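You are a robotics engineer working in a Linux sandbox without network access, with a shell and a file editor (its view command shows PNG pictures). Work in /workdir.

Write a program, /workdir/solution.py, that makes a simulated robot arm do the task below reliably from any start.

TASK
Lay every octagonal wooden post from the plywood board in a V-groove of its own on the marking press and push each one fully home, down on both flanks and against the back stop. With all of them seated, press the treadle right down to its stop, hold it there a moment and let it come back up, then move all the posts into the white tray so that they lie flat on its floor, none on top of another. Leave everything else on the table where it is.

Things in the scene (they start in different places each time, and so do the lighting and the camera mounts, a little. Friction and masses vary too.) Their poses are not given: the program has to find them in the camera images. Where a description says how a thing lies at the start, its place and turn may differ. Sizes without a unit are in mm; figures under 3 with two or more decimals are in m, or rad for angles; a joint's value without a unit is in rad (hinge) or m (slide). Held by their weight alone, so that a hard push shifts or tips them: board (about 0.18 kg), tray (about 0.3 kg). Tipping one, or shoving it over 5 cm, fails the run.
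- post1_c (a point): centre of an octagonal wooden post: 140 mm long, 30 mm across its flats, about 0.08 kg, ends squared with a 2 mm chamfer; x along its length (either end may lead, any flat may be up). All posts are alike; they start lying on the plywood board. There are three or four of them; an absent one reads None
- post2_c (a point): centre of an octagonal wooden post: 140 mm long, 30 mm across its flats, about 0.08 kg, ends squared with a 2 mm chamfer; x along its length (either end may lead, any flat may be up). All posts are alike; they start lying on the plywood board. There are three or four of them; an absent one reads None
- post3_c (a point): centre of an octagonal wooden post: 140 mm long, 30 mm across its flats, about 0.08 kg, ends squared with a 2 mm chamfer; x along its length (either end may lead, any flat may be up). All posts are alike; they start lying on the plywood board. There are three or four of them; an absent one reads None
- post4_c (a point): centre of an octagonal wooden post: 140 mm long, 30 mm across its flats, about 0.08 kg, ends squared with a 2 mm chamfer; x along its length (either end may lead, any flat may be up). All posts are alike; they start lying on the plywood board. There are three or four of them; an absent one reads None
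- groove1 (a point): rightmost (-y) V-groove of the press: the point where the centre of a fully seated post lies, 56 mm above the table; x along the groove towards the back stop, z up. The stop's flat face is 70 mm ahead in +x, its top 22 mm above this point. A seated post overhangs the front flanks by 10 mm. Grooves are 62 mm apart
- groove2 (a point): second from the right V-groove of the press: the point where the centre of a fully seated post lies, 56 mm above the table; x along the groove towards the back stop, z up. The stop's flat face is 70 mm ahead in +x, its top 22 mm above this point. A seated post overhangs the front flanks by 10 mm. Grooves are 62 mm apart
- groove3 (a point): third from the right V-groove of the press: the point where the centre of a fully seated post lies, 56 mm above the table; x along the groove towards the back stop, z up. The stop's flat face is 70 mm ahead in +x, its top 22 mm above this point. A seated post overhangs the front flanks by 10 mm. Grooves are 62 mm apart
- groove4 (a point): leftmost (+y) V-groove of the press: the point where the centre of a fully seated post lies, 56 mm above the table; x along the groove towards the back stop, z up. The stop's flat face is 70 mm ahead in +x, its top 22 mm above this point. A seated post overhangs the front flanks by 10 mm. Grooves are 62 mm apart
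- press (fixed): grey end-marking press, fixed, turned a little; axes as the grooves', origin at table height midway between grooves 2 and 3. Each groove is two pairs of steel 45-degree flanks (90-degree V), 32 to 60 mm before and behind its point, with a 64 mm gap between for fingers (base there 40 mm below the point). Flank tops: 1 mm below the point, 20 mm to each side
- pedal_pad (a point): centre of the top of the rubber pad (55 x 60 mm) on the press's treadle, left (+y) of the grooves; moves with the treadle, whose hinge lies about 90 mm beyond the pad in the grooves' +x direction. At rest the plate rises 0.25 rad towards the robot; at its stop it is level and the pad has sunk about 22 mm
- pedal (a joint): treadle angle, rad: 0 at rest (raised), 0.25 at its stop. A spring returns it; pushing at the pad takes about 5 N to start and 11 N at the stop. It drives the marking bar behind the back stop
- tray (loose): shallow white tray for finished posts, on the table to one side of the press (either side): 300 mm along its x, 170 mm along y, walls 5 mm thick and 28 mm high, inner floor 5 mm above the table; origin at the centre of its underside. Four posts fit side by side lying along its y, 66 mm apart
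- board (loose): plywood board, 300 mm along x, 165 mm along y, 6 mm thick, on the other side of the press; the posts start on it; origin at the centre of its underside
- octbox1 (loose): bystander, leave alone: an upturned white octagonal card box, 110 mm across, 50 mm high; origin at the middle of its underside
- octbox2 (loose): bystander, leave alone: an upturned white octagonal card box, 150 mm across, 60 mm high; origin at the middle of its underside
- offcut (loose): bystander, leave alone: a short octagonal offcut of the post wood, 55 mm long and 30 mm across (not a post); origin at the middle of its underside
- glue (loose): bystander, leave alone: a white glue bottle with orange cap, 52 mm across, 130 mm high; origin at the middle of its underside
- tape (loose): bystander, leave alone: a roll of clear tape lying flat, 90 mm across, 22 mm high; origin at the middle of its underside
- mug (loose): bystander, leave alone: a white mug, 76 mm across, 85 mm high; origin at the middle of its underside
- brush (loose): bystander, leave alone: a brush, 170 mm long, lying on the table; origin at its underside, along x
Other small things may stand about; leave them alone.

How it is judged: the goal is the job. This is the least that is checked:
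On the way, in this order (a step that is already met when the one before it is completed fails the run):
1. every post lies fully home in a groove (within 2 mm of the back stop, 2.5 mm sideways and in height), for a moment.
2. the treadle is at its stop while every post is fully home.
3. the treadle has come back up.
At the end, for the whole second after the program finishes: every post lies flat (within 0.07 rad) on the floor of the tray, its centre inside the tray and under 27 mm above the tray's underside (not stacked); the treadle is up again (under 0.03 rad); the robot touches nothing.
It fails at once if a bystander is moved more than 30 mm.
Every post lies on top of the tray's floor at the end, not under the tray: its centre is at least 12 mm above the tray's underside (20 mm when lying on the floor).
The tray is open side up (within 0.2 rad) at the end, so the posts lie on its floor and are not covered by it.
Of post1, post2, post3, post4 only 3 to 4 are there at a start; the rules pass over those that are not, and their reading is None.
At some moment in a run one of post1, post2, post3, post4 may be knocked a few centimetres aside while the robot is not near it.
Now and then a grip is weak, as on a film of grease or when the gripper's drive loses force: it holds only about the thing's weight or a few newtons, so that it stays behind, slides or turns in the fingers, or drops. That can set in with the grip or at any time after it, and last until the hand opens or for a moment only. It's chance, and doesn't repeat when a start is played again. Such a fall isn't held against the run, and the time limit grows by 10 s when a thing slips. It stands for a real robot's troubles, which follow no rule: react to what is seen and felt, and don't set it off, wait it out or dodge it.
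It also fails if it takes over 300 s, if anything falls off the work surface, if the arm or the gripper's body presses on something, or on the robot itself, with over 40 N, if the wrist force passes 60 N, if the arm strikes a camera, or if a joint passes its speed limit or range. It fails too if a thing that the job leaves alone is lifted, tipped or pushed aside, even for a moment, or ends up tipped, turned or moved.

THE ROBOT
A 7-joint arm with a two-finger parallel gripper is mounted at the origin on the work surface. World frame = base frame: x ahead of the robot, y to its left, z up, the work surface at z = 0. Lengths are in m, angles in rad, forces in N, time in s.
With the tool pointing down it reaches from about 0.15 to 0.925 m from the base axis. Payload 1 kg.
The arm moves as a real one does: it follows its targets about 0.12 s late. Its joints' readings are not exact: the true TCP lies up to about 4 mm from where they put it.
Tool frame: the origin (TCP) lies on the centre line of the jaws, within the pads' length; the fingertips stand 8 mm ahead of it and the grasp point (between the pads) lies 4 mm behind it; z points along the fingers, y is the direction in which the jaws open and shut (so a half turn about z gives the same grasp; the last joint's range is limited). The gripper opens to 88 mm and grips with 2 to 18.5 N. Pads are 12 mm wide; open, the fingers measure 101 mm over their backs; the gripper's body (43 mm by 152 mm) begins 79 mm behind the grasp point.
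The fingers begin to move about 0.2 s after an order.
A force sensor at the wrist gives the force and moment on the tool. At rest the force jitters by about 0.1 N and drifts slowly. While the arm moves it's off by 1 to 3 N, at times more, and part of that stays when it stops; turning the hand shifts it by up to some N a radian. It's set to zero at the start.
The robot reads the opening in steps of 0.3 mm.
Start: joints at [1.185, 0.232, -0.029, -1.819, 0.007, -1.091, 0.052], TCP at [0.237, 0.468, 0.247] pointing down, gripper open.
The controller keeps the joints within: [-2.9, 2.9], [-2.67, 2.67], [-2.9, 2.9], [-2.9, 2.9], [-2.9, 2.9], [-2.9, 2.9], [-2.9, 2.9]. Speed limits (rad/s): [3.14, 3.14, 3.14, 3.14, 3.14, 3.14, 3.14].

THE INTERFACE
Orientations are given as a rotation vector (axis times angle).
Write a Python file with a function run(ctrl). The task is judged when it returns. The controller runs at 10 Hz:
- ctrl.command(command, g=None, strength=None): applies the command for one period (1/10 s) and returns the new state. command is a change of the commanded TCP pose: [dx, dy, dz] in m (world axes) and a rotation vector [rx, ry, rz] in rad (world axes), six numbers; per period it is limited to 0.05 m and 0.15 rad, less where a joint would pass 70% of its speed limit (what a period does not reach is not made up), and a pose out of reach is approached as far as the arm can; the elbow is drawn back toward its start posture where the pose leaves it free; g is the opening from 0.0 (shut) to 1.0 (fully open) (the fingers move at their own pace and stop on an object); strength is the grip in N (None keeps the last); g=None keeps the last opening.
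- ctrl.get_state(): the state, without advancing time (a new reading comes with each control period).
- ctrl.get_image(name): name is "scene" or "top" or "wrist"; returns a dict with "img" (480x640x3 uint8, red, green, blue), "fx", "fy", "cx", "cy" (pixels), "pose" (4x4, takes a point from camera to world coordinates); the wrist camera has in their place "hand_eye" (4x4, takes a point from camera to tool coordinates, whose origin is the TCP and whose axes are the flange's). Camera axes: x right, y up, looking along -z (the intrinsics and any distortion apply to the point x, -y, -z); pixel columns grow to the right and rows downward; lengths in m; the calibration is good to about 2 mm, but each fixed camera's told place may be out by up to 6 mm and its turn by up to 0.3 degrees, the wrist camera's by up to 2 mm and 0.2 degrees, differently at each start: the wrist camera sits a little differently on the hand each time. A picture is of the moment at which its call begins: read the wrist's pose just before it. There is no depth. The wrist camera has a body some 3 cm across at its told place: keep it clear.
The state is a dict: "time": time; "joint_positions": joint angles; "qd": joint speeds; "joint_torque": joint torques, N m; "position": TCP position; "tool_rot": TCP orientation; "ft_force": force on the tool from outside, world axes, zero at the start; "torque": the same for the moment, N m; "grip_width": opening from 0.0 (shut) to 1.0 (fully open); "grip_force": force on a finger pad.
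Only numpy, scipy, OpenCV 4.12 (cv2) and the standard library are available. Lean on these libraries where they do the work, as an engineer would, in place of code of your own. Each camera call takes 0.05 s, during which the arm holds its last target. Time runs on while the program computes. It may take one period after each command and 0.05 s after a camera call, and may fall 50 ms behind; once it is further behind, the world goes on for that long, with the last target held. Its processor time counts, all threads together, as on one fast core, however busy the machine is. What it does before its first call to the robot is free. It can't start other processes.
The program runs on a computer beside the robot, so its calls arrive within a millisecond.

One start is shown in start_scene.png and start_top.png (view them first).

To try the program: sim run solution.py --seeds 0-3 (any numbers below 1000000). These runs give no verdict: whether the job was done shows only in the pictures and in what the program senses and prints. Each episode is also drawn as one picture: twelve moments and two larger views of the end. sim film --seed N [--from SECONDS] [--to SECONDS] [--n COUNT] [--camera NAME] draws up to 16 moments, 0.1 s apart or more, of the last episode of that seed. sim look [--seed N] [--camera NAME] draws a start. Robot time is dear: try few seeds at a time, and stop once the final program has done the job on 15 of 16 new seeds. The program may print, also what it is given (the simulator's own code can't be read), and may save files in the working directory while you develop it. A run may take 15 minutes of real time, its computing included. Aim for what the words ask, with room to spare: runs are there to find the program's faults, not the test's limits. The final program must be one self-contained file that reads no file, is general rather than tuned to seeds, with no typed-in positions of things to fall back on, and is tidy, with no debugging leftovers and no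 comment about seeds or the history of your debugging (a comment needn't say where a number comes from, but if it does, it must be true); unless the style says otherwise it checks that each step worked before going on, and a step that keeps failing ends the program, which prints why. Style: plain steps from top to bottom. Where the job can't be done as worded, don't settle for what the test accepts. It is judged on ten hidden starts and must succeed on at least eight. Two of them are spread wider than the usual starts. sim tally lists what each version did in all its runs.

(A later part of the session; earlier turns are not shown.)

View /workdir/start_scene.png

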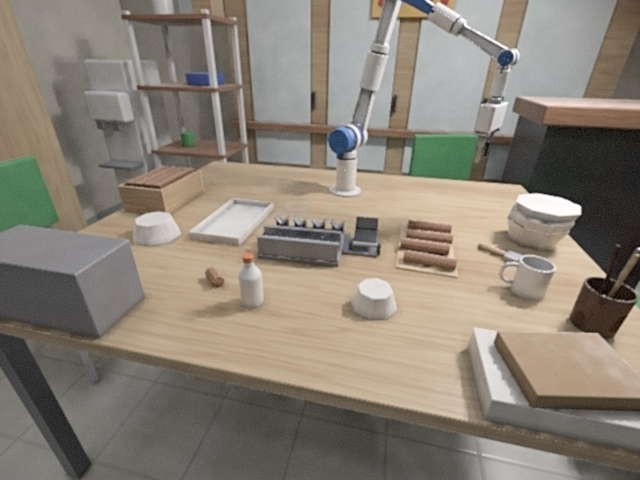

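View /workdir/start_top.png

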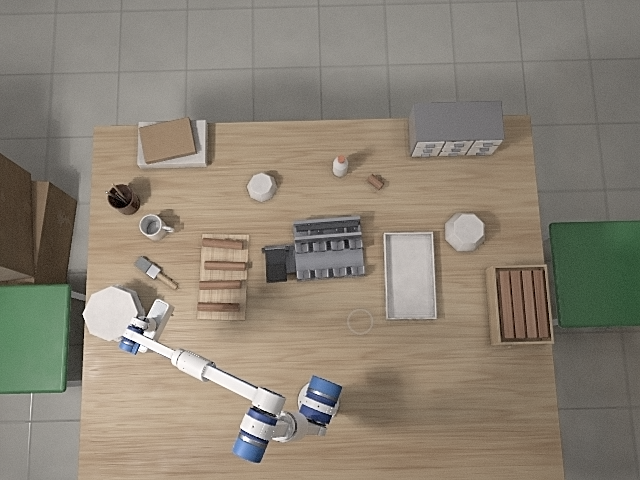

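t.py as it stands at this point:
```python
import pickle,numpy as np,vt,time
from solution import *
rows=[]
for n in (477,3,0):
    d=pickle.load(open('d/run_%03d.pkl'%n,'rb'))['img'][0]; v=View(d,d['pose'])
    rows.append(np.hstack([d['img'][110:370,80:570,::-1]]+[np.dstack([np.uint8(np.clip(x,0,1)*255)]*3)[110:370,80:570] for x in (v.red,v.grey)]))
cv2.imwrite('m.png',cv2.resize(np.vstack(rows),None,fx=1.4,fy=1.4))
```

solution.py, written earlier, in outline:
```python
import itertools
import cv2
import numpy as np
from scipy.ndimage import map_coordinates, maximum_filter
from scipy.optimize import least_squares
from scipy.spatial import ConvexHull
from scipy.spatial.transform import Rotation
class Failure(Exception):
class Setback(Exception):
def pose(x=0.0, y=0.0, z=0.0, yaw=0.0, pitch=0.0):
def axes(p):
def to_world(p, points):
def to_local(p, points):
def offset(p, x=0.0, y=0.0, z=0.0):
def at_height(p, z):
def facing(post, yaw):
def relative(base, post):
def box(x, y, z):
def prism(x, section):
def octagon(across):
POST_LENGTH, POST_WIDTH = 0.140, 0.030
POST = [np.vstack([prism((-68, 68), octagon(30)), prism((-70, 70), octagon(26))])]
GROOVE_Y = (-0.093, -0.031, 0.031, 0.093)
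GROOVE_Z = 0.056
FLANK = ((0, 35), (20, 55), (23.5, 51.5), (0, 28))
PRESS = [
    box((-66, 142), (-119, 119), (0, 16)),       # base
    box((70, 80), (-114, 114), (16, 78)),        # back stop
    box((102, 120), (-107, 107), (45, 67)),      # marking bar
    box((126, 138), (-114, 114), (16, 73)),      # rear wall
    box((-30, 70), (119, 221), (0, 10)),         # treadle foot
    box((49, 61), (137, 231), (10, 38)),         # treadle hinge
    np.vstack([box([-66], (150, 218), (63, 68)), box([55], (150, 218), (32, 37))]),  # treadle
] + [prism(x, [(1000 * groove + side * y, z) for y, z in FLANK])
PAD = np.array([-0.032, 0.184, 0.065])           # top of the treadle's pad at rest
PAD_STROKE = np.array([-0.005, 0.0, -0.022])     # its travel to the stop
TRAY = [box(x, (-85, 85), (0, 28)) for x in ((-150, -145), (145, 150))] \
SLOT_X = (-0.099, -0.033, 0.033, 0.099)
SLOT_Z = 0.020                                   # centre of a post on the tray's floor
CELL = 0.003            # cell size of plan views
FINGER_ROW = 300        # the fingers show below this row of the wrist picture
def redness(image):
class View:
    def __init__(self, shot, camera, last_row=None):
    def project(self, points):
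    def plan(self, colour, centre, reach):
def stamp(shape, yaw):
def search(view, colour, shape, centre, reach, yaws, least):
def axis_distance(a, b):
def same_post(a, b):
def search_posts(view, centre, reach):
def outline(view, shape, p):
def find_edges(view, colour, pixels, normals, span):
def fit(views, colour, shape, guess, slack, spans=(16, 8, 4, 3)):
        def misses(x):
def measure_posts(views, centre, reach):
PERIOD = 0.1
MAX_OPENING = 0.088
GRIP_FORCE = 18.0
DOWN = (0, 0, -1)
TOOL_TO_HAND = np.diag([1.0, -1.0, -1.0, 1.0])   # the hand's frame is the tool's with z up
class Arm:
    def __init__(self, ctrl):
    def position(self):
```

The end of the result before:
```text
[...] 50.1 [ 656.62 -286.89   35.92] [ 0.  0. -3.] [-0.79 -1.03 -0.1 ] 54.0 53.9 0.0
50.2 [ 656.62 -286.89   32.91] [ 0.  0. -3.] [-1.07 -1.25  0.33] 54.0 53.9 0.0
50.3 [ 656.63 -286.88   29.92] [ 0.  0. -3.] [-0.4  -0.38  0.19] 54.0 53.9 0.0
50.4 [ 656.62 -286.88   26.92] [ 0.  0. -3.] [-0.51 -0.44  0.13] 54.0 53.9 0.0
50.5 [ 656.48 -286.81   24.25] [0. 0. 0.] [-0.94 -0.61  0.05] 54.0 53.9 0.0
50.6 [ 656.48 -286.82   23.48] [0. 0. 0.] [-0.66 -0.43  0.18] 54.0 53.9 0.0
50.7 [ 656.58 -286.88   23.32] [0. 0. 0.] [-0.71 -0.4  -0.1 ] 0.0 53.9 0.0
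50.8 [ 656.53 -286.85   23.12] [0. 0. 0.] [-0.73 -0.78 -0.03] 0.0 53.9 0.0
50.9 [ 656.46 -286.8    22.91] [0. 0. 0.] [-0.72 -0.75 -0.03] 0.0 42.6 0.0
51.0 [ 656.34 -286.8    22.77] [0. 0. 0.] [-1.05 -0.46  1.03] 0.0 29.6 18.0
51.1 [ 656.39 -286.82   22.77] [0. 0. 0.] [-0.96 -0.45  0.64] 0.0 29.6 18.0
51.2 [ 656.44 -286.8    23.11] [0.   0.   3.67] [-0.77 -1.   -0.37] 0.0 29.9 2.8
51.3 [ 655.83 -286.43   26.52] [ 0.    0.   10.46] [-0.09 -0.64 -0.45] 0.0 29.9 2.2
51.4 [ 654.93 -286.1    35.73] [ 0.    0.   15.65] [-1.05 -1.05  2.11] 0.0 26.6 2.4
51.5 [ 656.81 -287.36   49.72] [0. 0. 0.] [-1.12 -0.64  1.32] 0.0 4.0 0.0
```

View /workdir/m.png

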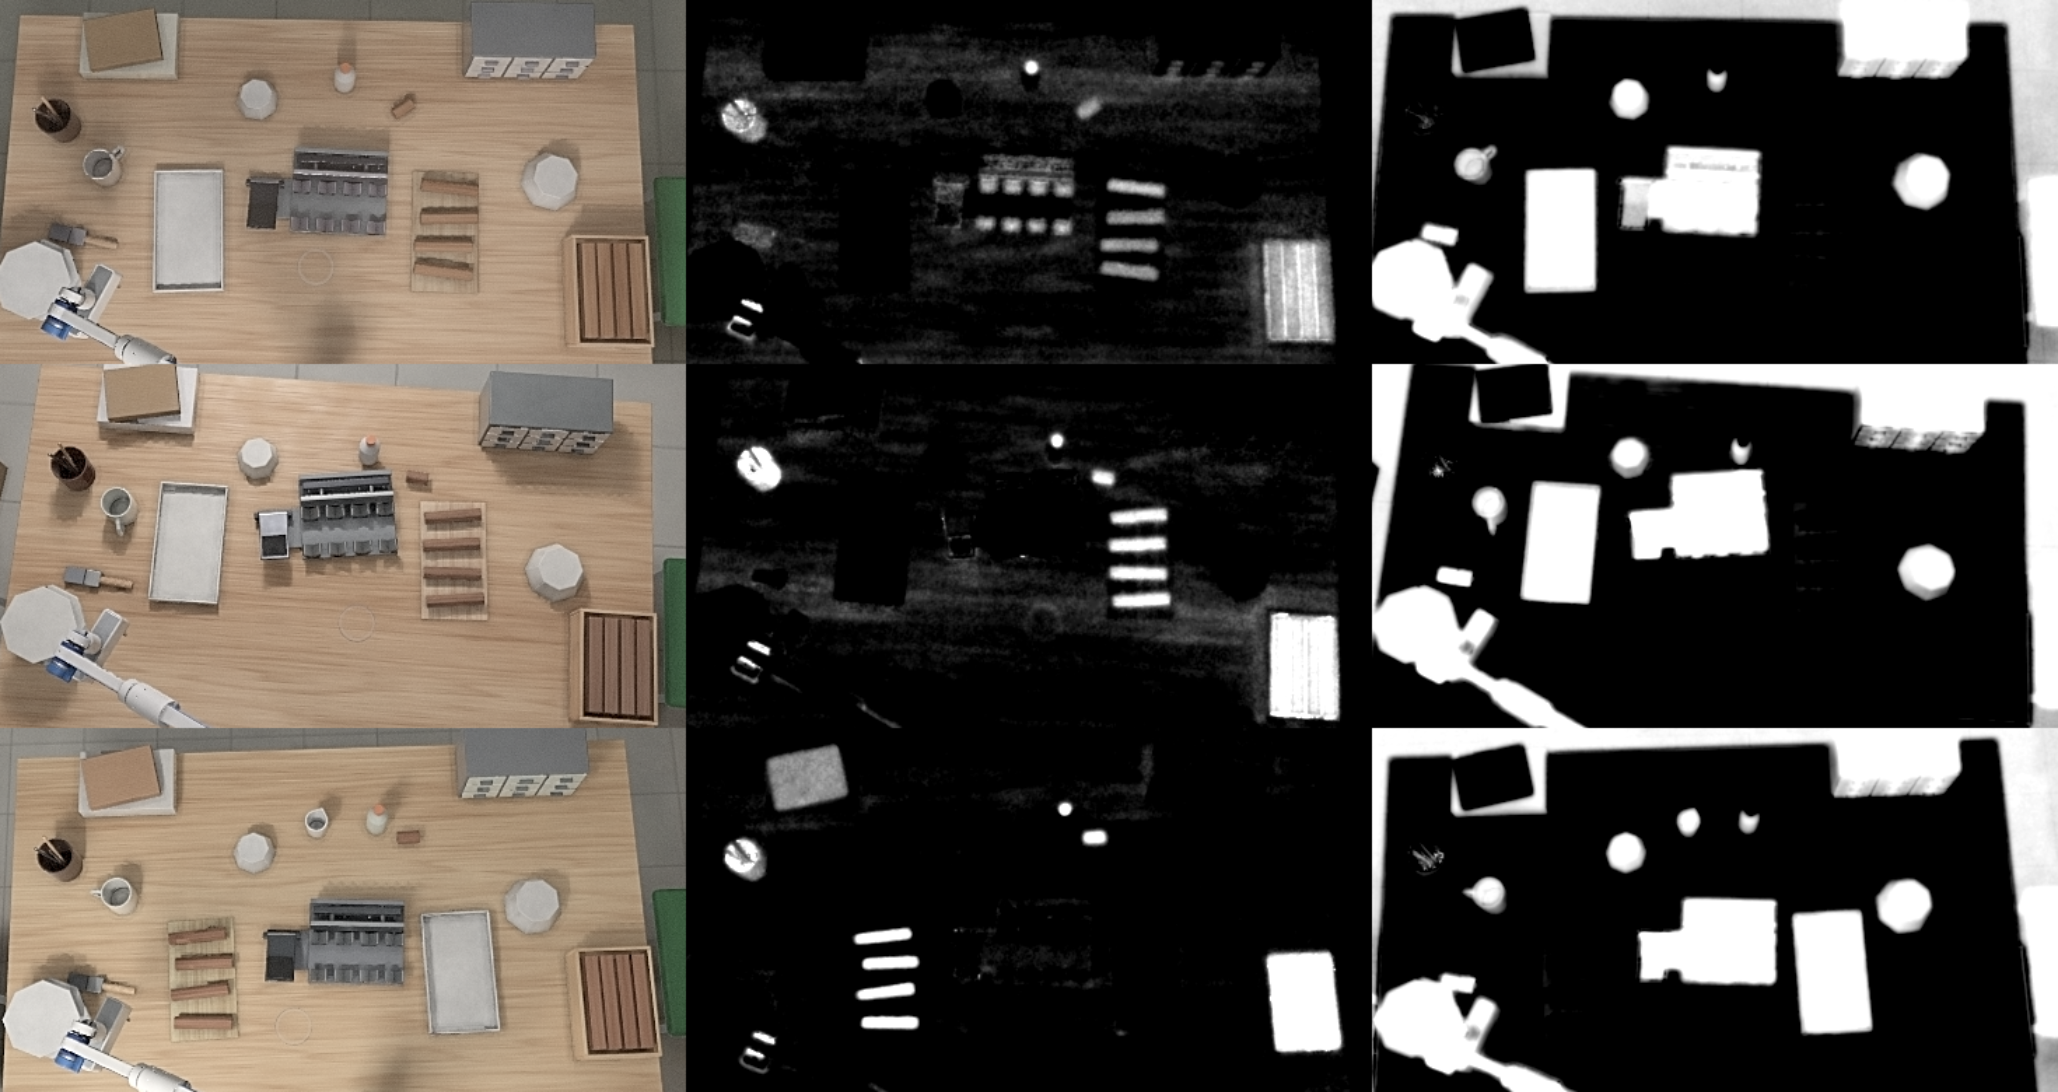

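```bash
cd /workdir; mkdir -p tops; time (for s in $(seq 1 70); do f=$(sim look --seed $s --camera top | sed 's/picture: //'); mv $f tops/$s.png; done); cat > t.py <<'E'
import cv2,numpy as np
a=[cv2.putText(cv2.imread(f'tops/{i}.png')[130:370,110:530].copy(),str(i),(5,20),0,.7,(0,0,255),2) for i in range(10,50)]
cv2.imwrite('m.png',np.vstack([np.hstack(a[i:i+5]) for i in range(0,40,5)]))
E
python3 t.py
```

View /workdir/m.png

```text

real	2m36.291s
user	0m2.443s
sys	0m0.744s
```

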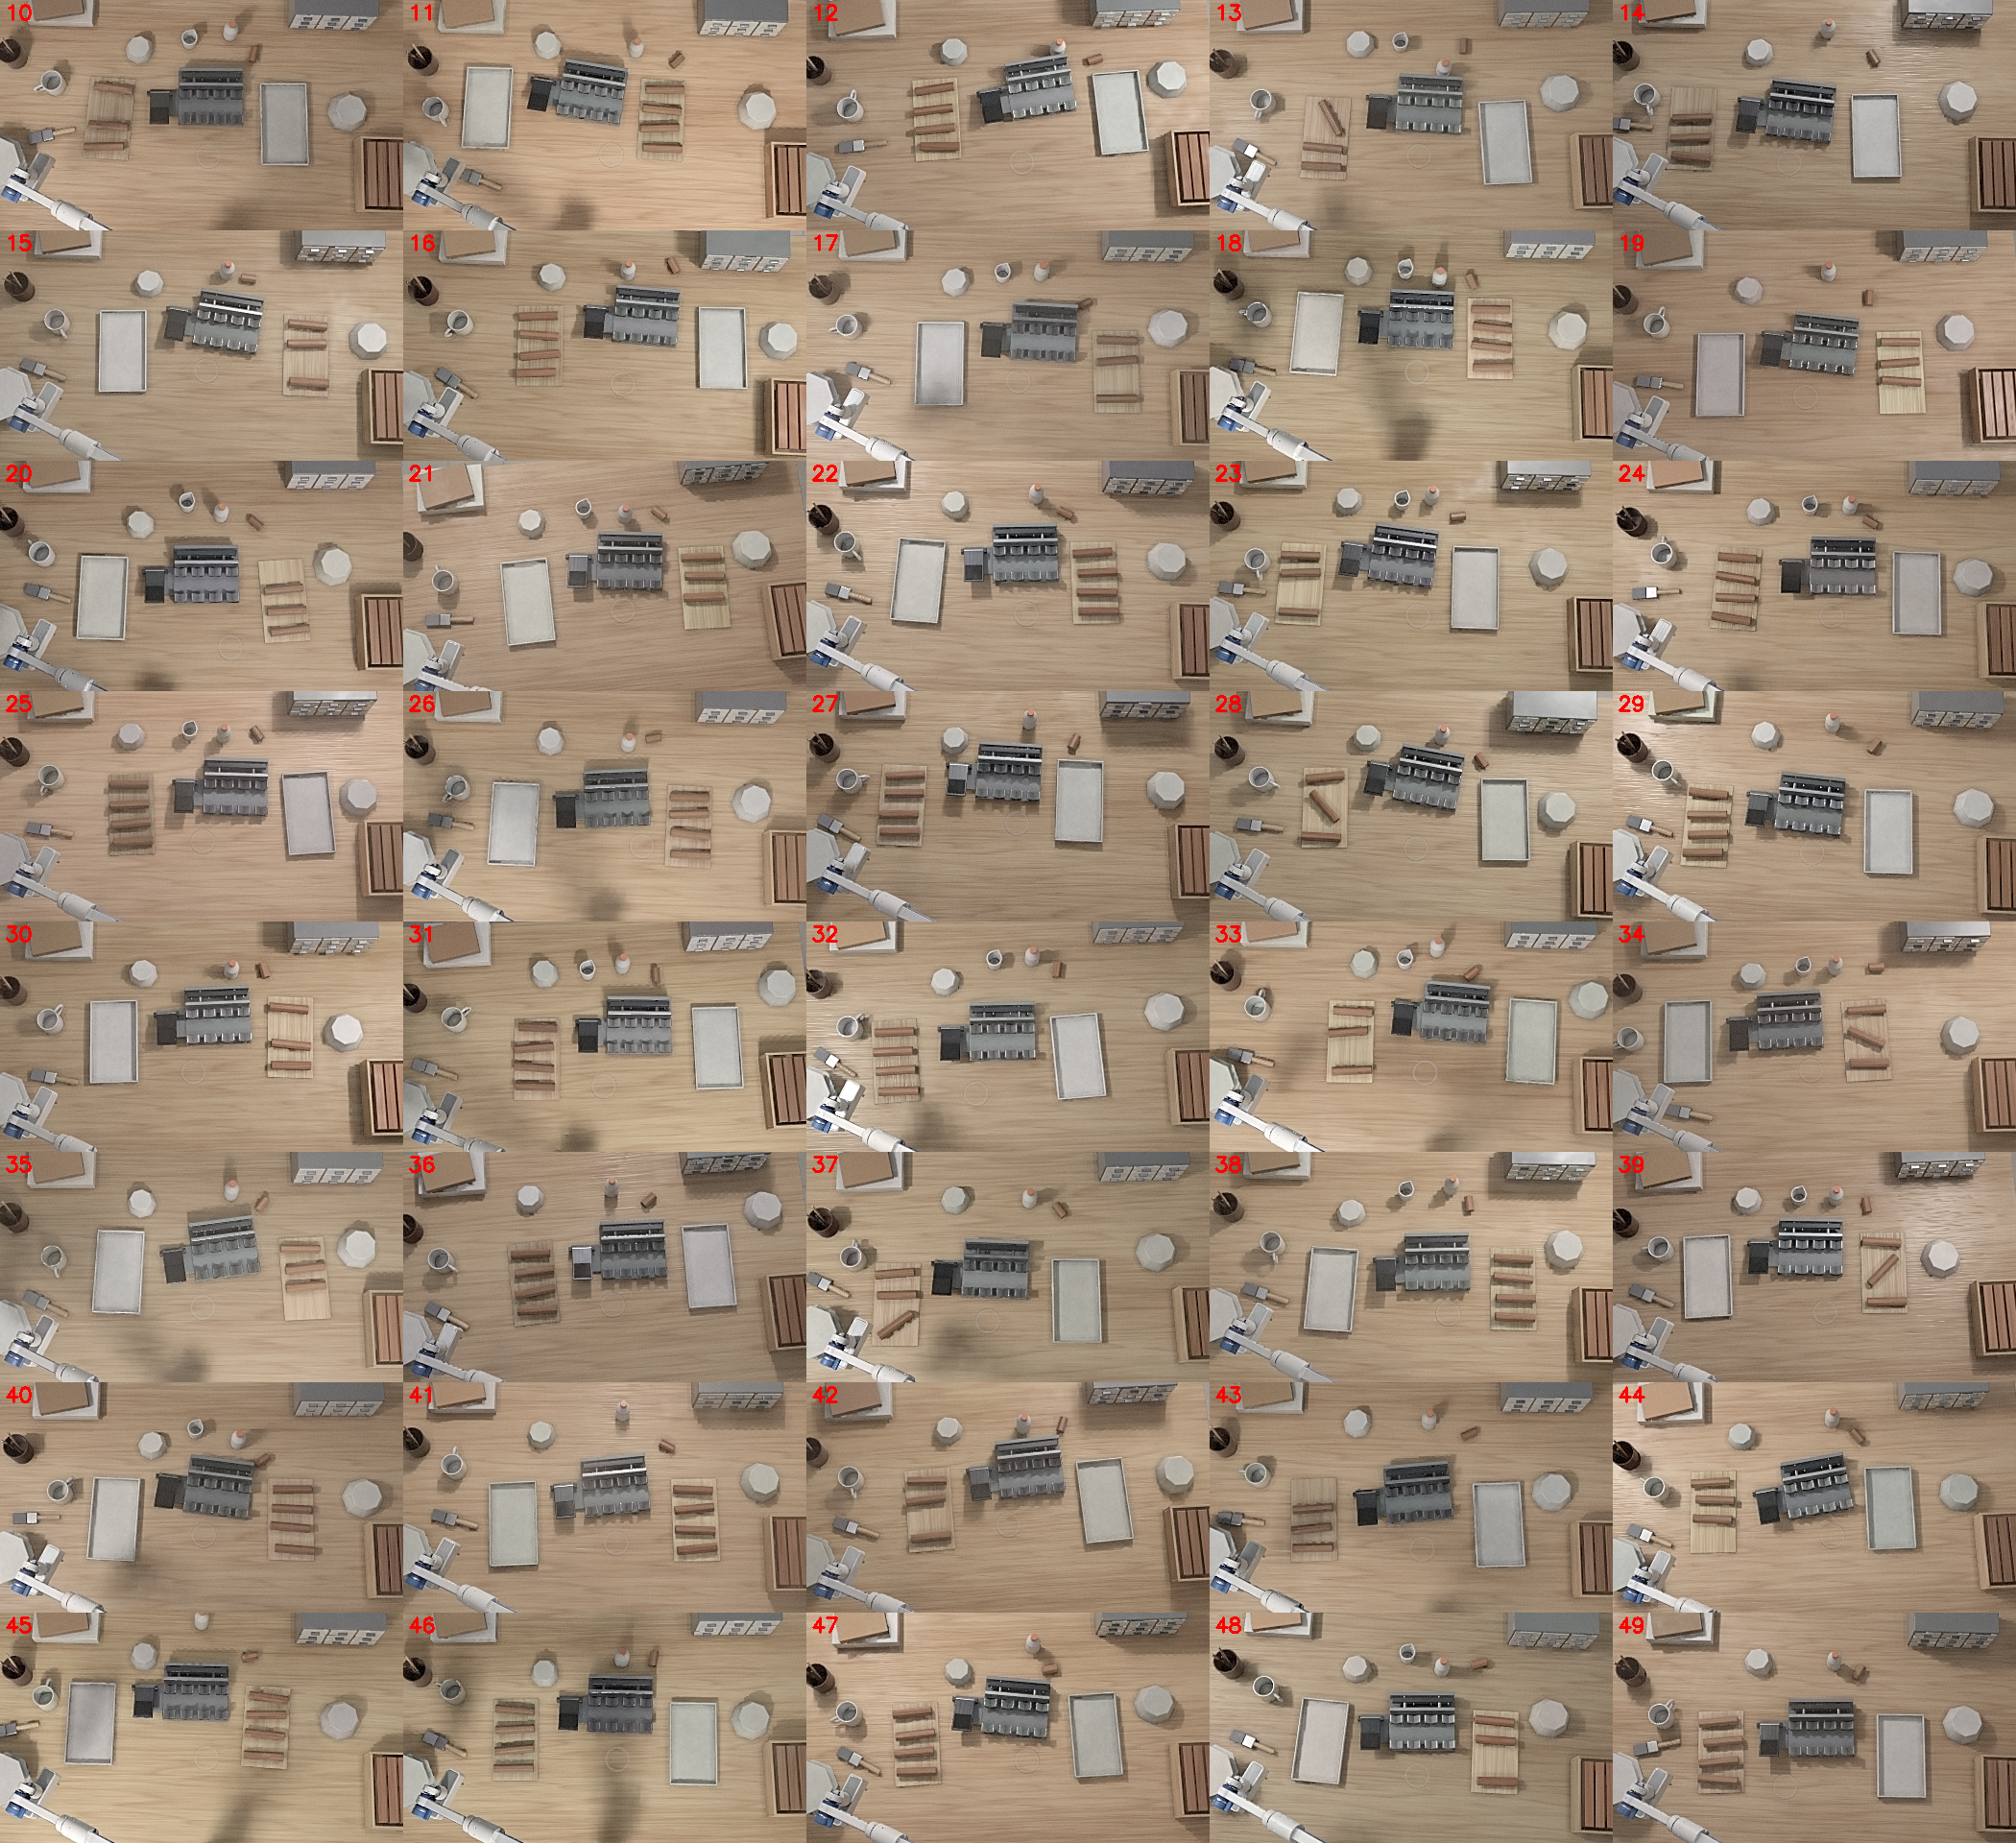

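```bash
cd /workdir; cat > t.py <<'E'
import pickle,numpy as np,vt,time
from solution import *
np.set_printoptions(precision=3,suppress=True,linewidth=170)
d0=pickle.load(open('d/run_000.pkl','rb'))['img'][0]
res=[];ims={}
for s in range(1,71):
    d=dict(d0,img=cv2.imread(f'tops/{s}.png')[...,::-1].copy()); v=View(d,d['pose'])
    L=np.log(cv2.GaussianBlur(d['img'].astype(np.float32),(0,0),.7)+40); red=L@np.float32([1,-1.8,.8]); warm=L@np.float32([1,0,-1]); lum=L.mean(2)
    pr=search(v, "grey", PRESS, pose(0.55, 0, 0.04), (0.45, 0.55), TURNS, 0.6)[0]
    tr=[t for t in search(v, "grey", TRAY, at_height(pr, 0.02), (0.38, 0.7), TURNS, 0.6) if abs(relative(pr, t)[1]) > 0.17][0]
    side=np.sign(relative(pr,tr)[1])
    tab=np.median(red[v.grey<.3]); v.red=np.float32((red-tab)*(1-v.grey)*10)
    c=pose(tr[0],pr[1]+.05-side*.32,.02)
    ps=[]
    for p in search(v,'red',POST,c,(.26,.16),np.arange(0,np.pi,np.pi/30),.1):
        if not any(same_post(p,o) for o in ps): ps.append(p)
    def val(m,p,y=(-.007,0,.007)): return np.median(map_coordinates(m,v.project(to_world(p,[[x,yy,0] for x in np.linspace(-.055,.055,12) for yy in y])).T[::-1],order=1))
    r=np.array([val(red,p)-tab for p in ps[:5]]); 
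    res.append((s,r[:3].mean()))
    print(s,r,'board %.3f'%(val(red,ps[0],(-.03,.03))-tab),'tab %.3f all %.3f sd %.3f'%(tab,np.median(red),np.percentile(red[170:330,170:470][v.grey[170:330,170:470]<.3]-tab,85)),'warm post %.2f tab %.2f tray %.2f press %.2f'%(val(warm,ps[0]),np.median(warm[v.grey<.3]),val(warm,tr),val(warm,pr)),'dl %.2f'%(val(lum,ps[0])-np.median(lum[v.grey<.3])), (pr[[0,1,3]]),relative(pr,tr)[[0,1]],relative(pr,np.mean(ps[:3],0))[:2])
    ims[s]=np.hstack([d['img'][130:370,110:530,::-1],cv2.applyColorMap(np.uint8(np.clip(v.red*250+80,0,255))[130:370,110:530],cv2.COLORMAP_TURBO)])
w=[s for s,_ in sorted(res,key=lambda x:x[1])[:12]];print(w)
cv2.imwrite('m.png',np.vstack([np.hstack([ims[s] for s in w[i:i+2]]) for i in range(0,12,2)]))
E
python3 t.py
```

View /workdir/m.png

```text
1 [0.089 0.084 0.088 0.085 0.053] board -0.034 tab -0.005 all -0.011 sd 0.003 warm post 0.34 tab 0.27 tray 0.03 press -0.02 dl -0.27 [ 0.43  -0.055 -0.06 ] [-0.026 -0.255] [-0.074  0.382]
2 [0.057 0.052 0.051 0.049 0.031] board -0.026 tab 0.012 all 0.005 sd 0.003 warm post 0.36 tab 0.28 tray 0.02 press -0.02 dl -0.16 [ 0.553 -0.01  -0.06 ] [-0.028 -0.261] [-0.073  0.382]
3 [0.064 0.059 0.057 0.054 0.041] board -0.020 tab 0.002 all -0.003 sd 0.005 warm post 0.32 tab 0.26 tray 0.04 press 0.00 dl -0.34 [ 0.64  -0.052 -0.12 ] [-0.108  0.382] [-0.078 -0.269]
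4 [0.057 0.052 0.05  0.053 0.028] board -0.051 tab 0.017 all 0.009 sd 0.006 warm post 0.34 tab 0.27 tray 0.04 press -0.02 dl -0.26 [ 0.604 -0.145 -0.12 ] [-0.033 -0.271] [-0.087  0.366]
5 [0.067 0.064 0.063 0.06  0.046] board -0.002 tab -0.008 all -0.012 sd 0.005 warm post 0.32 tab 0.24 tray 0.02 press -0.03 dl -0.28 [ 0.607 -0.031  0.   ] [-0.107  0.377] [-0.099 -0.284]
6 [0.043 0.032 0.032 0.032 0.024] board -0.012 tab 0.018 all 0.004 sd 0.006 warm post 0.33 tab 0.26 tray 0.03 press 0.01 dl -0.17 [ 0.487 -0.016 -0.06 ] [-0.067  0.374] [-0.037 -0.269]
7 [0.065 0.063 0.063 0.061 0.05 ] board 0.003 tab 0.019 all 0.008 sd 0.011 warm post 0.31 tab 0.28 tray 0.03 press -0.01 dl -0.23 [ 0.592 -0.04   0.06 ] [0.007 0.398] [-0.132 -0.251]
8 [0.051 0.047 0.045 0.046 0.031] board -0.037 tab 0.015 all 0.006 sd 0.006 warm post 0.31 tab 0.26 tray 0.05 press -0.01 dl -0.11 [ 0.472 -0.088  0.12 ] [-0.025  0.365] [-0.067 -0.284]
9 [0.037 0.035 0.031 0.032] board -0.054 tab 0.031 all 0.007 sd 0.004 warm post 0.35 tab 0.28 tray 0.07 press -0.01 dl -0.23 [ 0.517 -0.124 -0.06 ] [-0.111  0.368] [-0.058 -0.271]
10 [0.06  0.059 0.055 0.04  0.027] board -0.011 tab 0.015 all 0.009 sd 0.004 warm post 0.32 tab 0.27 tray 0.05 press 0.01 dl -0.23 [ 0.547 -0.043  0.   ] [-0.071 -0.262] [-0.037  0.373]
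11 [0.043 0.04  0.039 0.037 0.006] board -0.039 tab 0.017 all 0.007 sd 0.005 warm post 0.34 tab 0.29 tray 0.05 press -0.02 dl -0.12 [ 0.565  0.041 -0.18 ] [-0.072  0.37 ] [ 0.016 -0.26 ]
12 [0.064 0.059 0.059 0.053 0.038] board -0.038 tab 0.015 all 0.003 sd 0.004 warm post 0.35 tab 0.26 tray 0.02 press -0.01 dl -0.24 [ 0.58  -0.133  0.12 ] [-0.095 -0.274] [-0.006  0.391]
13 [0.054 0.053 0.052 0.043 0.043] board 0.010 tab 0.006 all -0.002 sd 0.005 warm post 0.29 tab 0.26 tray 0.02 press -0.00 dl -0.13 [ 0.517 -0.073 -0.06 ] [-0.091 -0.274] [-0.118  0.373]
14 [0.063 0.061 0.06  0.047 0.04 ] board -0.009 tab 0.006 all 0.001 sd 0.005 warm post 0.29 tab 0.24 tray 0.02 press -0.01 dl -0.24 [ 0.496  0.044 -0.12 ] [-0.026 -0.276] [-0.095  0.385]
15 [0.06  0.06  0.056 0.051 0.038] board 0.002 tab 0.002 all -0.002 sd 0.003 warm post 0.28 tab 0.25 tray 0.03 press 0.01 dl -0.04 [ 0.565 -0.103 -0.18 ] [-0.124  0.367] [-0.025 -0.299]
16 [0.091 0.085 0.087 0.084 0.066] board -0.015 tab -0.005 all 0.002 sd 0.005 warm post 0.37 tab 0.27 tray 0.03 press -0.01 dl -0.19 [ 0.583 -0.157 -0.12 ] [-0.052 -0.285] [-0.088  0.384]
17 [0.044 0.039 0.038 0.015] board -0.026 tab 0.010 all 0.002 sd 0.003 warm post 0.29 tab 0.24 tray 0.02 press -0.01 dl -0.25 [ 0.523 -0.136 -0.06 ] [-0.084  0.373] [-0.079 -0.266]
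18 [0.084 0.081 0.078 0.075 0.071] board 0.021 tab -0.023 all -0.014 sd 0.006 warm post 0.31 tab 0.25 tray 0.06 press -0.03 dl -0.10 [ 0.574 -0.046 -0.06 ] [-0.022  0.379] [-0.01  -0.259]
19 [0.043 0.045 0.043 0.01 ] board -0.056 tab 0.021 all 0.012 sd 0.009 warm post 0.32 tab 0.26 tray 0.05 press 0.01 dl -0.04 [ 0.484 -0.04  -0.12 ] [-0.103  0.364] [-0.004 -0.278]
20 [0.057 0.055 0.051 0.003 0.035] board -0.018 tab 0.010 all 0.001 sd 0.003 warm post 0.28 tab 0.26 tray 0.05 press -0.03 dl -0.04 [ 0.484 -0.025  0.   ] [-0.032  0.377] [-0.102 -0.284]
21 [0.052 0.048 0.046 0.024 0.016] board -0.053 tab 0.022 all 0.010 sd 0.004 warm post 0.34 tab 0.25 tray 0.05 press 0.01 dl -0.15 [ 0.529 -0.097 -0.06 ] [-0.117  0.365] [-0.011 -0.269]
22 [0.088 0.085 0.084 0.082 0.038] board -0.030 tab 0.010 all 0.016 sd 0.004 warm post 0.34 tab 0.24 tray 0.04 press -0.03 dl -0.24 [ 0.562 -0.073  0.   ] [-0.05   0.392] [-0.066 -0.254]
23 [ 0.071  0.068  0.066  0.054 -0.002] board -0.021 tab -0.017 all -0.012 sd 0.004 warm post 0.30 tab 0.26 tray 0.04 press -0.02 dl -0.11 [ 0.553  0.026 -0.18 ] [-0.034 -0.276] [-0.104  0.358]
24 [0.07  0.069 0.068 0.061 0.048] board -0.003 tab -0.000 all 0.004 sd 0.006 warm post 0.32 tab 0.26 tray 0.05 press 0.03 dl -0.09 [ 0.511 -0.109 -0.06 ] [-0.049 -0.268] [-0.039  0.388]
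25 [0.036 0.033 0.031 0.03  0.022] board -0.020 tab 0.033 all 0.028 sd 0.005 warm post 0.31 tab 0.26 tray 0.04 press 0.01 dl -0.17 [ 0.547 -0.133 -0.06 ] [-0.049 -0.265] [-0.058  0.38 ]
26 [0.052 0.048 0.046 0.047 0.045] board 0.012 tab 0.004 all 0.002 sd 0.005 warm post 0.32 tab 0.26 tray 0.02 press -0.01 dl -0.16 [ 0.508 -0.052  0.06 ] [-0.021  0.376] [-0.096 -0.255]
27 [0.08  0.077 0.075 0.075 0.057] board -0.012 tab 0.006 all 0.004 sd 0.005 warm post 0.33 tab 0.26 tray 0.03 press -0.01 dl -0.11 [ 0.607 -0.013 -0.06 ] [-0.059 -0.26 ] [-0.124  0.387]
28 [0.078 0.074 0.067 0.046 0.032] board -0.012 tab -0.009 all -0.003 sd 0.006 warm post 0.35 tab 0.24 tray 0.04 press -0.02 dl -0.20 [ 0.586 -0.07  -0.18 ] [-0.073 -0.295] [-0.127  0.364]
29 [0.049 0.044 0.043 0.043 0.018] board -0.024 tab 0.011 all 0.002 sd 0.005 warm post 0.35 tab 0.25 tray 0.03 press -0.01 dl -0.12 [ 0.487  0.011 -0.12 ] [-0.034 -0.289] [-0.077  0.365]
30 [0.091 0.09  0.083 0.058 0.019] board -0.015 tab 0.001 all -0.006 sd 0.006 warm post 0.34 tab 0.26 tray 0.03 press 0.01 dl -0.03 [ 0.556 -0.07   0.06 ] [-0.021  0.382] [-0.074 -0.255]
31 [0.091 0.09  0.088 0.084 0.071] board 0.020 tab -0.011 all 0.003 sd 0.007 warm post 0.32 tab 0.27 tray 0.03 press -0.00 dl -0.26 [ 0.517 -0.133  0.   ] [-0.053 -0.28 ] [-0.078  0.378]
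32 [0.083 0.076 0.073 0.073 0.058] board 0.000 tab -0.004 all -0.003 sd 0.004 warm post 0.35 tab 0.24 tray 0.03 press -0.00 dl -0.14 [0.499 0.011 0.   ] [-0.059 -0.268] [-0.046  0.39 ]
33 [0.061 0.059 0.055 0.025 0.017] board -0.039 tab 0.005 all -0.004 sd 0.009 warm post 0.35 tab 0.27 tray 0.04 press -0.01 dl -0.19 [ 0.565 -0.166 -0.12 ] [-0.043 -0.284] [-0.09   0.369]
34 [0.064 0.064 0.06  0.045 0.04 ] board 0.002 tab 0.013 all 0.006 sd 0.004 warm post 0.32 tab 0.27 tray 0.04 press 0.02 dl -0.06 [0.541 0.077 0.06 ] [-0.004  0.375] [-0.047 -0.276]
35 [0.064 0.063 0.06  0.047 0.046] board -0.006 tab 0.000 all -0.002 sd 0.002 warm post 0.29 tab 0.23 tray 0.03 press -0.00 dl -0.06 [ 0.544 -0.097  0.12 ] [0.015 0.393] [-0.074 -0.274]
36 [0.064 0.059 0.059 0.057 0.046] board -0.007 tab 0.013 all 0.006 sd 0.003 warm post 0.33 tab 0.25 tray 0.02 press -0.01 dl -0.23 [ 0.538 -0.112  0.06 ] [-0.042 -0.272] [-0.033  0.364]
37 [0.068 0.062 0.061 0.045 0.051] board 0.016 tab -0.012 all -0.014 sd 0.012 warm post 0.34 tab 0.25 tray 0.05 press -0.00 dl -0.10 [ 0.472  0.041 -0.06 ] [-0.066 -0.293] [-0.076  0.353]
38 [0.075 0.074 0.071 0.068 0.041] board -0.029 tab -0.001 all -0.005 sd 0.003 warm post 0.34 tab 0.26 tray 0.05 press 0.00 dl -0.12 [ 0.496 -0.103  0.   ] [-0.047  0.386] [-0.081 -0.275]
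39 [0.063 0.063 0.058 0.028 0.046] board -0.015 tab 0.019 all 0.017 sd 0.005 warm post 0.32 tab 0.25 tray 0.05 press -0.01 dl -0.04 [0.553 0.005 0.   ] [-0.056  0.374] [-0.06  -0.264]
40 [0.081 0.081 0.079 0.076 0.06 ] board -0.004 tab 0.011 all 0.004 sd 0.004 warm post 0.32 tab 0.26 tray 0.05 press 0.01 dl -0.25 [ 0.514 -0.067 -0.12 ] [-0.107  0.367] [-0.015 -0.268]
41 [0.083 0.08  0.08  0.074 0.049] board -0.034 tab 0.014 all 0.005 sd 0.003 warm post 0.36 tab 0.27 tray 0.05 press 0.02 dl -0.21 [ 0.52  -0.049  0.06 ] [-0.063  0.378] [-0.097 -0.276]
42 [0.062 0.06  0.058 0.045 0.039] board -0.001 tab 0.003 all 0.009 sd 0.004 warm post 0.32 tab 0.28 tray 0.06 press 0.01 dl -0.16 [ 0.589 -0.094  0.12 ] [-0.123 -0.249] [-0.047  0.385]
43 [0.059 0.058 0.058 0.039 0.039] board -0.013 tab 0.007 all -0.002 sd 0.002 warm post 0.32 tab 0.27 tray 0.03 press -0.02 dl -0.13 [ 0.496 -0.034  0.06 ] [-0.103 -0.28 ] [-0.058  0.39 ]
44 [0.041 0.04  0.043 0.022 0.022] board -0.039 tab 0.014 all 0.010 sd 0.001 warm post 0.31 tab 0.25 tray 0.03 press -0.03 dl -0.06 [ 0.52  -0.022  0.18 ] [-0.092 -0.243] [0.067 0.377]
45 [0.105 0.106 0.101 0.104 0.087] board 0.000 tab -0.022 all -0.016 sd 0.004 warm post 0.34 tab 0.27 tray 0.04 press -0.00 dl -0.26 [0.613 0.011 0.   ] [-0.065  0.386] [-0.084 -0.254]
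46 [0.068 0.06  0.06  0.058 0.042] board -0.015 tab -0.018 all -0.017 sd 0.003 warm post 0.31 tab 0.26 tray 0.04 press -0.02 dl -0.22 [ 0.562 -0.064 -0.06 ] [-0.094 -0.268] [-0.063  0.38 ]
47 [0.083 0.071 0.072 0.072 0.056] board -0.014 tab 0.010 all 0.009 sd 0.003 warm post 0.34 tab 0.28 tray 0.05 press -0.01 dl -0.10 [ 0.553 -0.034 -0.12 ] [-0.036 -0.295] [-0.111  0.354]
48 [0.106 0.103 0.097 0.068 0.073] board -0.005 tab -0.012 all -0.018 sd 0.009 warm post 0.36 tab 0.24 tray 0.06 press -0.02 dl -0.21 [ 0.499 -0.046  0.   ] [-0.017  0.368] [-0.064 -0.264]
49 [0.051 0.048 0.047 0.045 0.04 ] board 0.003 tab 0.015 all 0.008 sd 0.007 warm post 0.30 tab 0.26 tray 0.04 press 0.01 dl -0.03 [ 0.478 -0.031  0.   ] [-0.071 -0.286] [-0.002  0.367]
50 [0.082 0.079 0.075 0.071 0.064] board 0.012 tab -0.009 all -0.011 sd 0.007 warm post 0.34 tab 0.26 tray 0.03 press -0.00 dl -0.26 [ 0.592 -0.028  0.12 ] [-0.136 -0.263] [-0.044  0.369]
51 [0.096 0.093 0.093 0.092 0.065] board -0.005 tab -0.003 all -0.004 sd 0.006 warm post 0.33 tab 0.26 tray 0.04 press -0.03 dl -0.23 [ 0.568  0.008 -0.06 ] [-0.109  0.377] [-0.06  -0.281]
52 [0.057 0.054 0.05  0.024 0.006] board -0.025 tab 0.010 all 0.015 sd 0.002 warm post 0.35 tab 0.26 tray 0.04 press -0.01 dl -0.16 [ 0.505 -0.094  0.06 ] [-0.034  0.368] [-0.077 -0.294]
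53 [0.077 0.071 0.073 0.053 0.011] board -0.028 tab 0.009 all 0.002 sd 0.005 warm post 0.34 tab 0.26 tray 0.05 press -0.00 dl -0.08 [ 0.505 -0.1    0.12 ] [0.028 0.373] [-0.077 -0.273]
54 [0.085 0.08  0.081 0.077 0.071] board 0.006 tab -0.003 all -0.000 sd 0.003 warm post 0.34 tab 0.27 tray 0.04 press 0.02 dl -0.09 [0.58  0.044 0.   ] [-0.083  0.368] [-0.106 -0.273]
55 [0.077 0.077 0.076 0.073 0.04 ] board -0.021 tab -0.001 all -0.005 sd 0.009 warm post 0.31 tab 0.26 tray 0.03 press -0.01 dl -0.11 [ 0.538 -0.16  -0.06 ] [-0.046 -0.265] [-0.091  0.369]
56 [0.03  0.027 0.028 0.013] board -0.059 tab 0.042 all 0.023 sd 0.009 warm post 0.32 tab 0.28 tray 0.04 press -0.00 dl -0.21 [0.58  0.041 0.18 ] [-0.137 -0.257] [-0.062  0.4  ]
57 [0.069 0.066 0.066 0.056 0.042] board -0.037 tab 0.023 all 0.012 sd 0.004 warm post 0.36 tab 0.25 tray 0.02 press -0.01 dl -0.25 [ 0.526  0.02  -0.06 ] [-0.09   0.372] [-0.06  -0.282]
58 [0.083 0.079 0.078 0.079 0.066] board -0.009 tab -0.022 all -0.013 sd 0.006 warm post 0.31 tab 0.25 tray 0.04 press 0.02 dl -0.17 [ 0.478 -0.079 -0.18 ] [-0.069  0.371] [-0.062 -0.295]
59 [0.088 0.088 0.087 0.087 0.057] board -0.013 tab -0.013 all -0.009 sd 0.010 warm post 0.33 tab 0.27 tray 0.05 press 0.01 dl -0.06 [0.55  0.086 0.   ] [-0.089  0.374] [-0.119 -0.297]
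60 [0.065 0.062 0.06  0.042 0.043] board -0.003 tab -0.017 all -0.022 sd 0.010 warm post 0.30 tab 0.25 tray 0.04 press -0.00 dl -0.24 [0.499 0.041 0.12 ] [-0.086 -0.244] [-0.001  0.394]
61 [0.095 0.09  0.089 0.065 0.067] board -0.029 tab 0.006 all 0.011 sd 0.008 warm post 0.32 tab 0.27 tray 0.06 press 0.00 dl -0.06 [ 0.439 -0.01  -0.06 ] [-0.059 -0.296] [-0.054  0.362]
62 [0.055 0.054 0.053 0.054 0.036] board -0.035 tab 0.041 all 0.028 sd 0.003 warm post 0.33 tab 0.26 tray 0.03 press -0.02 dl -0.07 [0.526 0.05  0.   ] [-0.071  0.359] [-0.048 -0.27 ]
63 [0.067 0.06  0.062 0.058 0.038] board -0.020 tab 0.015 all 0.014 sd 0.002 warm post 0.36 tab 0.26 tray 0.05 press 0.02 dl -0.16 [0.544 0.095 0.   ] [-0.056  0.359] [-0.063 -0.305]
64 [0.07  0.067 0.072 0.065 0.031] board -0.029 tab 0.007 all -0.001 sd 0.004 warm post 0.35 tab 0.26 tray 0.05 press -0.02 dl -0.24 [ 0.598  0.014 -0.06 ] [-0.12   0.364] [-0.041 -0.284]
65 [0.036 0.033 0.03  0.013] board -0.034 tab 0.008 all 0.003 sd 0.004 warm post 0.34 tab 0.27 tray 0.05 press -0.01 dl -0.10 [ 0.562 -0.001 -0.06 ] [-0.052  0.381] [-0.009 -0.276]
66 [0.076 0.071 0.064 0.058 0.06 ] board 0.009 tab -0.004 all 0.001 sd 0.008 warm post 0.33 tab 0.25 tray 0.04 press -0.04 dl -0.15 [ 0.598 -0.103  0.   ] [-0.071  0.386] [-0.125 -0.266]
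67 [0.045 0.047 0.045 0.02  0.014] board -0.031 tab 0.011 all 0.003 sd 0.004 warm post 0.31 tab 0.26 tray 0.04 press -0.01 dl -0.21 [ 0.568 -0.058 -0.06 ] [-0.049 -0.265] [-0.054  0.396]
68 [0.044 0.043 0.037 0.015 0.025] board -0.026 tab 0.018 all 0.006 sd 0.004 warm post 0.32 tab 0.25 tray 0.04 press -0.00 dl -0.16 [ 0.526 -0.091 -0.06 ] [-0.073 -0.27 ] [-0.07   0.375]
69 [0.04  0.039 0.034 0.024 0.016] board -0.021 tab 0.019 all 0.013 sd 0.004 warm post 0.33 tab 0.24 tray 0.06 press 0.01 dl -0.17 [ 0.58  -0.139  0.06 ] [-0.098 -0.254] [-0.038  0.385]
70 [0.06  0.055 0.056 0.055 0.029] board -0.024 tab -0.009 all -0.012 sd 0.006 warm post 0.32 tab 0.25 tray 0.04 press 0.01 dl -0.35 [0.49  0.017 0.18 ] [-0.098 -0.261] [0.006 0.379]
[56, 25, 65, 9, 6, 69, 17, 11, 44, 68, 19, 29]
```

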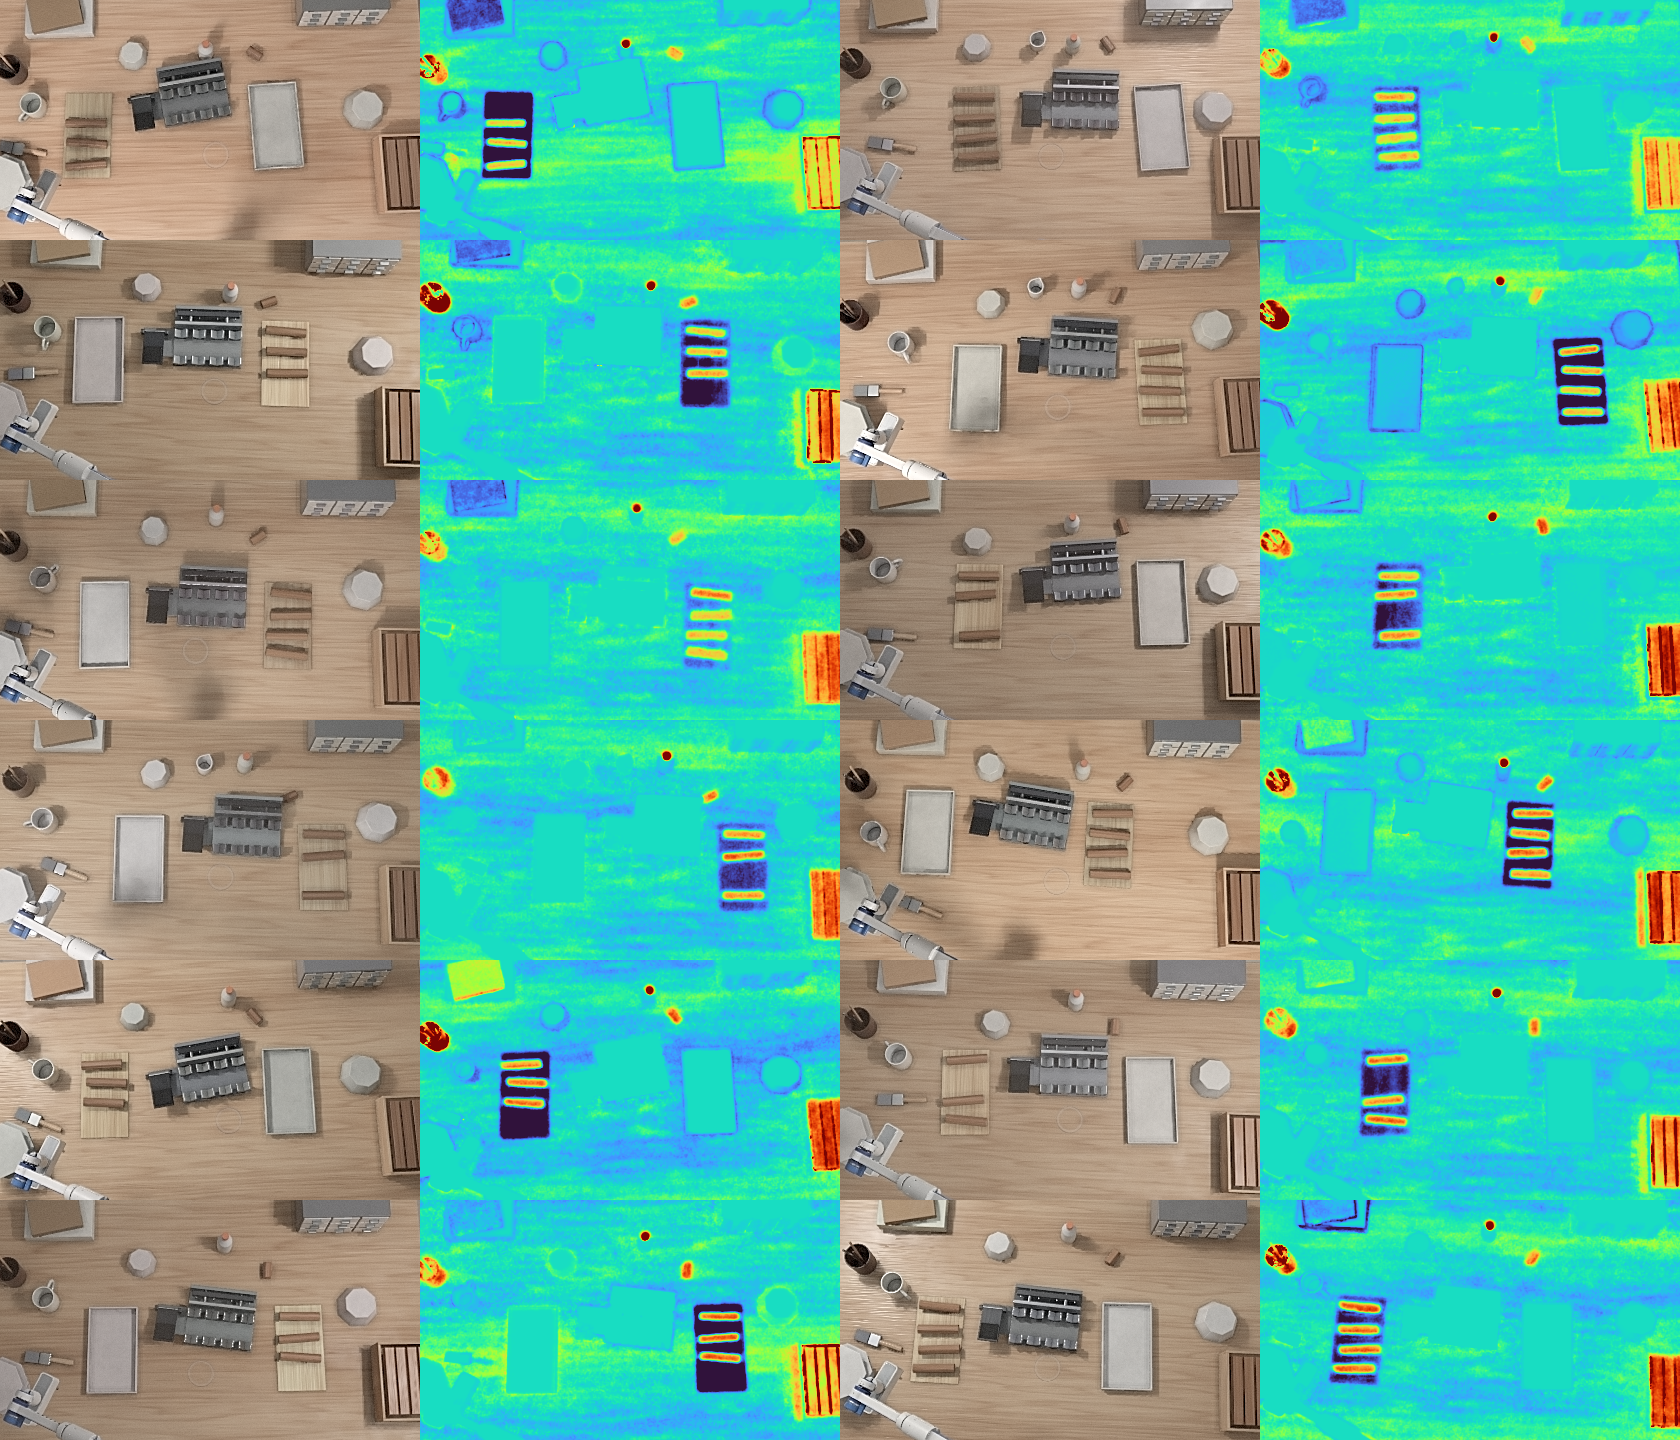

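```bash
cd /workdir; cat > t.py <<'E'
import pickle,numpy as np,cv2
for n in (0,3):
    L=pickle.load(open('d/run_%03d.pkl'%n,'rb'))
    for d in L['img'][:24]:
        S=np.log(cv2.GaussianBlur(d['img'][:300 if d['name']=='wrist' else None].astype(np.float32),(0,0),.7)+40); red=S@np.float32([1,-1.8,.8]); w=S@np.float32([1,0,-1])
        print(n,d['name'],round(d['s']['time']),np.percentile(red[w>.17],[10,30,50,70,90,97]).round(3),np.median(red[w<.08]).round(3), d['img'].mean().round())
E
python3 t.py
```

```text
0 top 0 [-0.013 -0.008 -0.005 -0.001  0.023  0.06 ] -0.015 132.0
0 wrist 2 [-0.021  0.001  0.006  0.011  0.022  0.106] 0.014 135.0
0 wrist 4 [-0.001  0.004  0.008  0.012  0.017  0.02 ] 0.012 134.0
0 wrist 6 [-0.028 -0.003  0.005  0.011  0.093  0.101] nan 132.0
0 wrist 7 [-0.027  0.002  0.006  0.012  0.088  0.096] nan 124.0
0 wrist 13 [0.005 0.009 0.014 0.092 0.103 0.108] 0.012 134.0
0 wrist 18 [-0.03  -0.018 -0.     0.008  0.089  0.099] nan 132.0
0 wrist 19 [-0.029 -0.014 -0.001  0.007  0.094  0.105] 0.016 132.0
0 wrist 25 [0.004 0.011 0.021 0.098 0.106 0.111] 0.013 140.0
0 wrist 31 [-0.032 -0.023 -0.002  0.004  0.064  0.101] nan 128.0
0 wrist 32 [-0.029 -0.004  0.003  0.007  0.078  0.105] nan 120.0
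0 wrist 38 [0.003 0.01  0.089 0.103 0.113 0.118] 0.015 128.0
0 wrist 43 [-0.035 -0.027 -0.005  0.004  0.013  0.088] nan 124.0
0 wrist 44 [-0.035 -0.028 -0.001  0.005  0.012  0.085] nan 125.0
0 wrist 51 [0.001 0.007 0.015 0.103 0.113 0.118] 0.016 130.0
0 wrist 55 [-0.027  0.     0.008  0.024  0.106  0.113] 0.017 142.0
0 wrist 56 [0.    0.008 0.015 0.097 0.109 0.116] 0.013 137.0
0 wrist 58 [0.008 0.014 0.086 0.103 0.112 0.117] 0.013 132.0
0 wrist 59 [0.008 0.015 0.095 0.105 0.114 0.122] 0.012 133.0
0 wrist 64 [0.005 0.016 0.098 0.106 0.115 0.125] 0.012 137.0
0 wrist 71 [0.001 0.008 0.015 0.097 0.11  0.116] 0.012 137.0
0 wrist 72 [-0.027  0.     0.008  0.025  0.107  0.114] 0.017 142.0
0 wrist 91 [-0.027  0.     0.008  0.025  0.107  0.114] 0.017 140.0
0 wrist 93 [0.001 0.008 0.015 0.097 0.11  0.115] 0.012 136.0
3 top 0 [0.011 0.016 0.019 0.022 0.029 0.074] -0.006 132.0
3 wrist 3 [-0.004 -0.     0.003  0.007  0.014  0.066] -0.013 127.0
3 wrist 4 [-0.003  0.002  0.005  0.01   0.064  0.071] -0.012 120.0
3 wrist 6 [-0.     0.004  0.009  0.017  0.067  0.074] nan 117.0
3 wrist 7 [0.    0.005 0.01  0.018 0.068 0.076] nan 118.0
3 wrist 13 [-0.003  0.     0.003  0.007  0.065  0.071] -0.012 128.0
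3 wrist 20 [-0.001  0.003  0.007  0.014  0.066  0.075] nan 109.0
3 wrist 21 [-0.003  0.002  0.006  0.012  0.057  0.072] nan 117.0
3 wrist 27 [-0.004  0.001  0.006  0.061  0.071  0.075] -0.011 125.0
3 wrist 33 [-0.001  0.003  0.006  0.011  0.054  0.072] nan 111.0
3 wrist 34 [-0.001  0.003  0.006  0.01   0.04   0.072] 0.031 106.0
3 wrist 40 [-0.004  0.003  0.012  0.065  0.073  0.078] -0.011 123.0
3 wrist 47 [-0.002  0.002  0.005  0.01   0.019  0.066] nan 110.0
3 wrist 48 [-0.003  0.001  0.005  0.009  0.016  0.065] -0.003 111.0
3 wrist 55 [-0.003  0.001  0.006  0.015  0.07   0.074] -0.01 122.0
3 wrist 56 [-0.004  0.001  0.004  0.011  0.07   0.074] -0.012 129.0
3 top 59 [0.011 0.016 0.018 0.021 0.028 0.073] -0.006 132.0
3 wrist 61 [-0.004  0.003  0.009  0.039  0.071  0.075] -0.009 114.0
3 wrist 62 [-0.003  0.002  0.008  0.033  0.071  0.075] -0.011 112.0
3 wrist 67 [-0.004  0.002  0.011  0.065  0.072  0.078] -0.011 123.0
3 wrist 73 [-0.002  0.002  0.005  0.01   0.018  0.066] nan 110.0
3 wrist 74 [-0.003  0.001  0.005  0.009  0.016  0.065] nan 112.0
3 wrist 80 [-0.004  0.     0.006  0.046  0.071  0.076] -0.008 116.0
3 wrist 85 [-0.004  0.001  0.006  0.017  0.07   0.074] -0.008 123.0
numpy/_core/fromnumeric.py:3860: RuntimeWarning: Mean of empty slice.
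  return _methods._mean(a, axis=axis, dtype=dtype,
numpy/_core/_methods.py:144: RuntimeWarning: invalid value encountered in divide
  ret = ret.dtype.type(ret / rcount)
```

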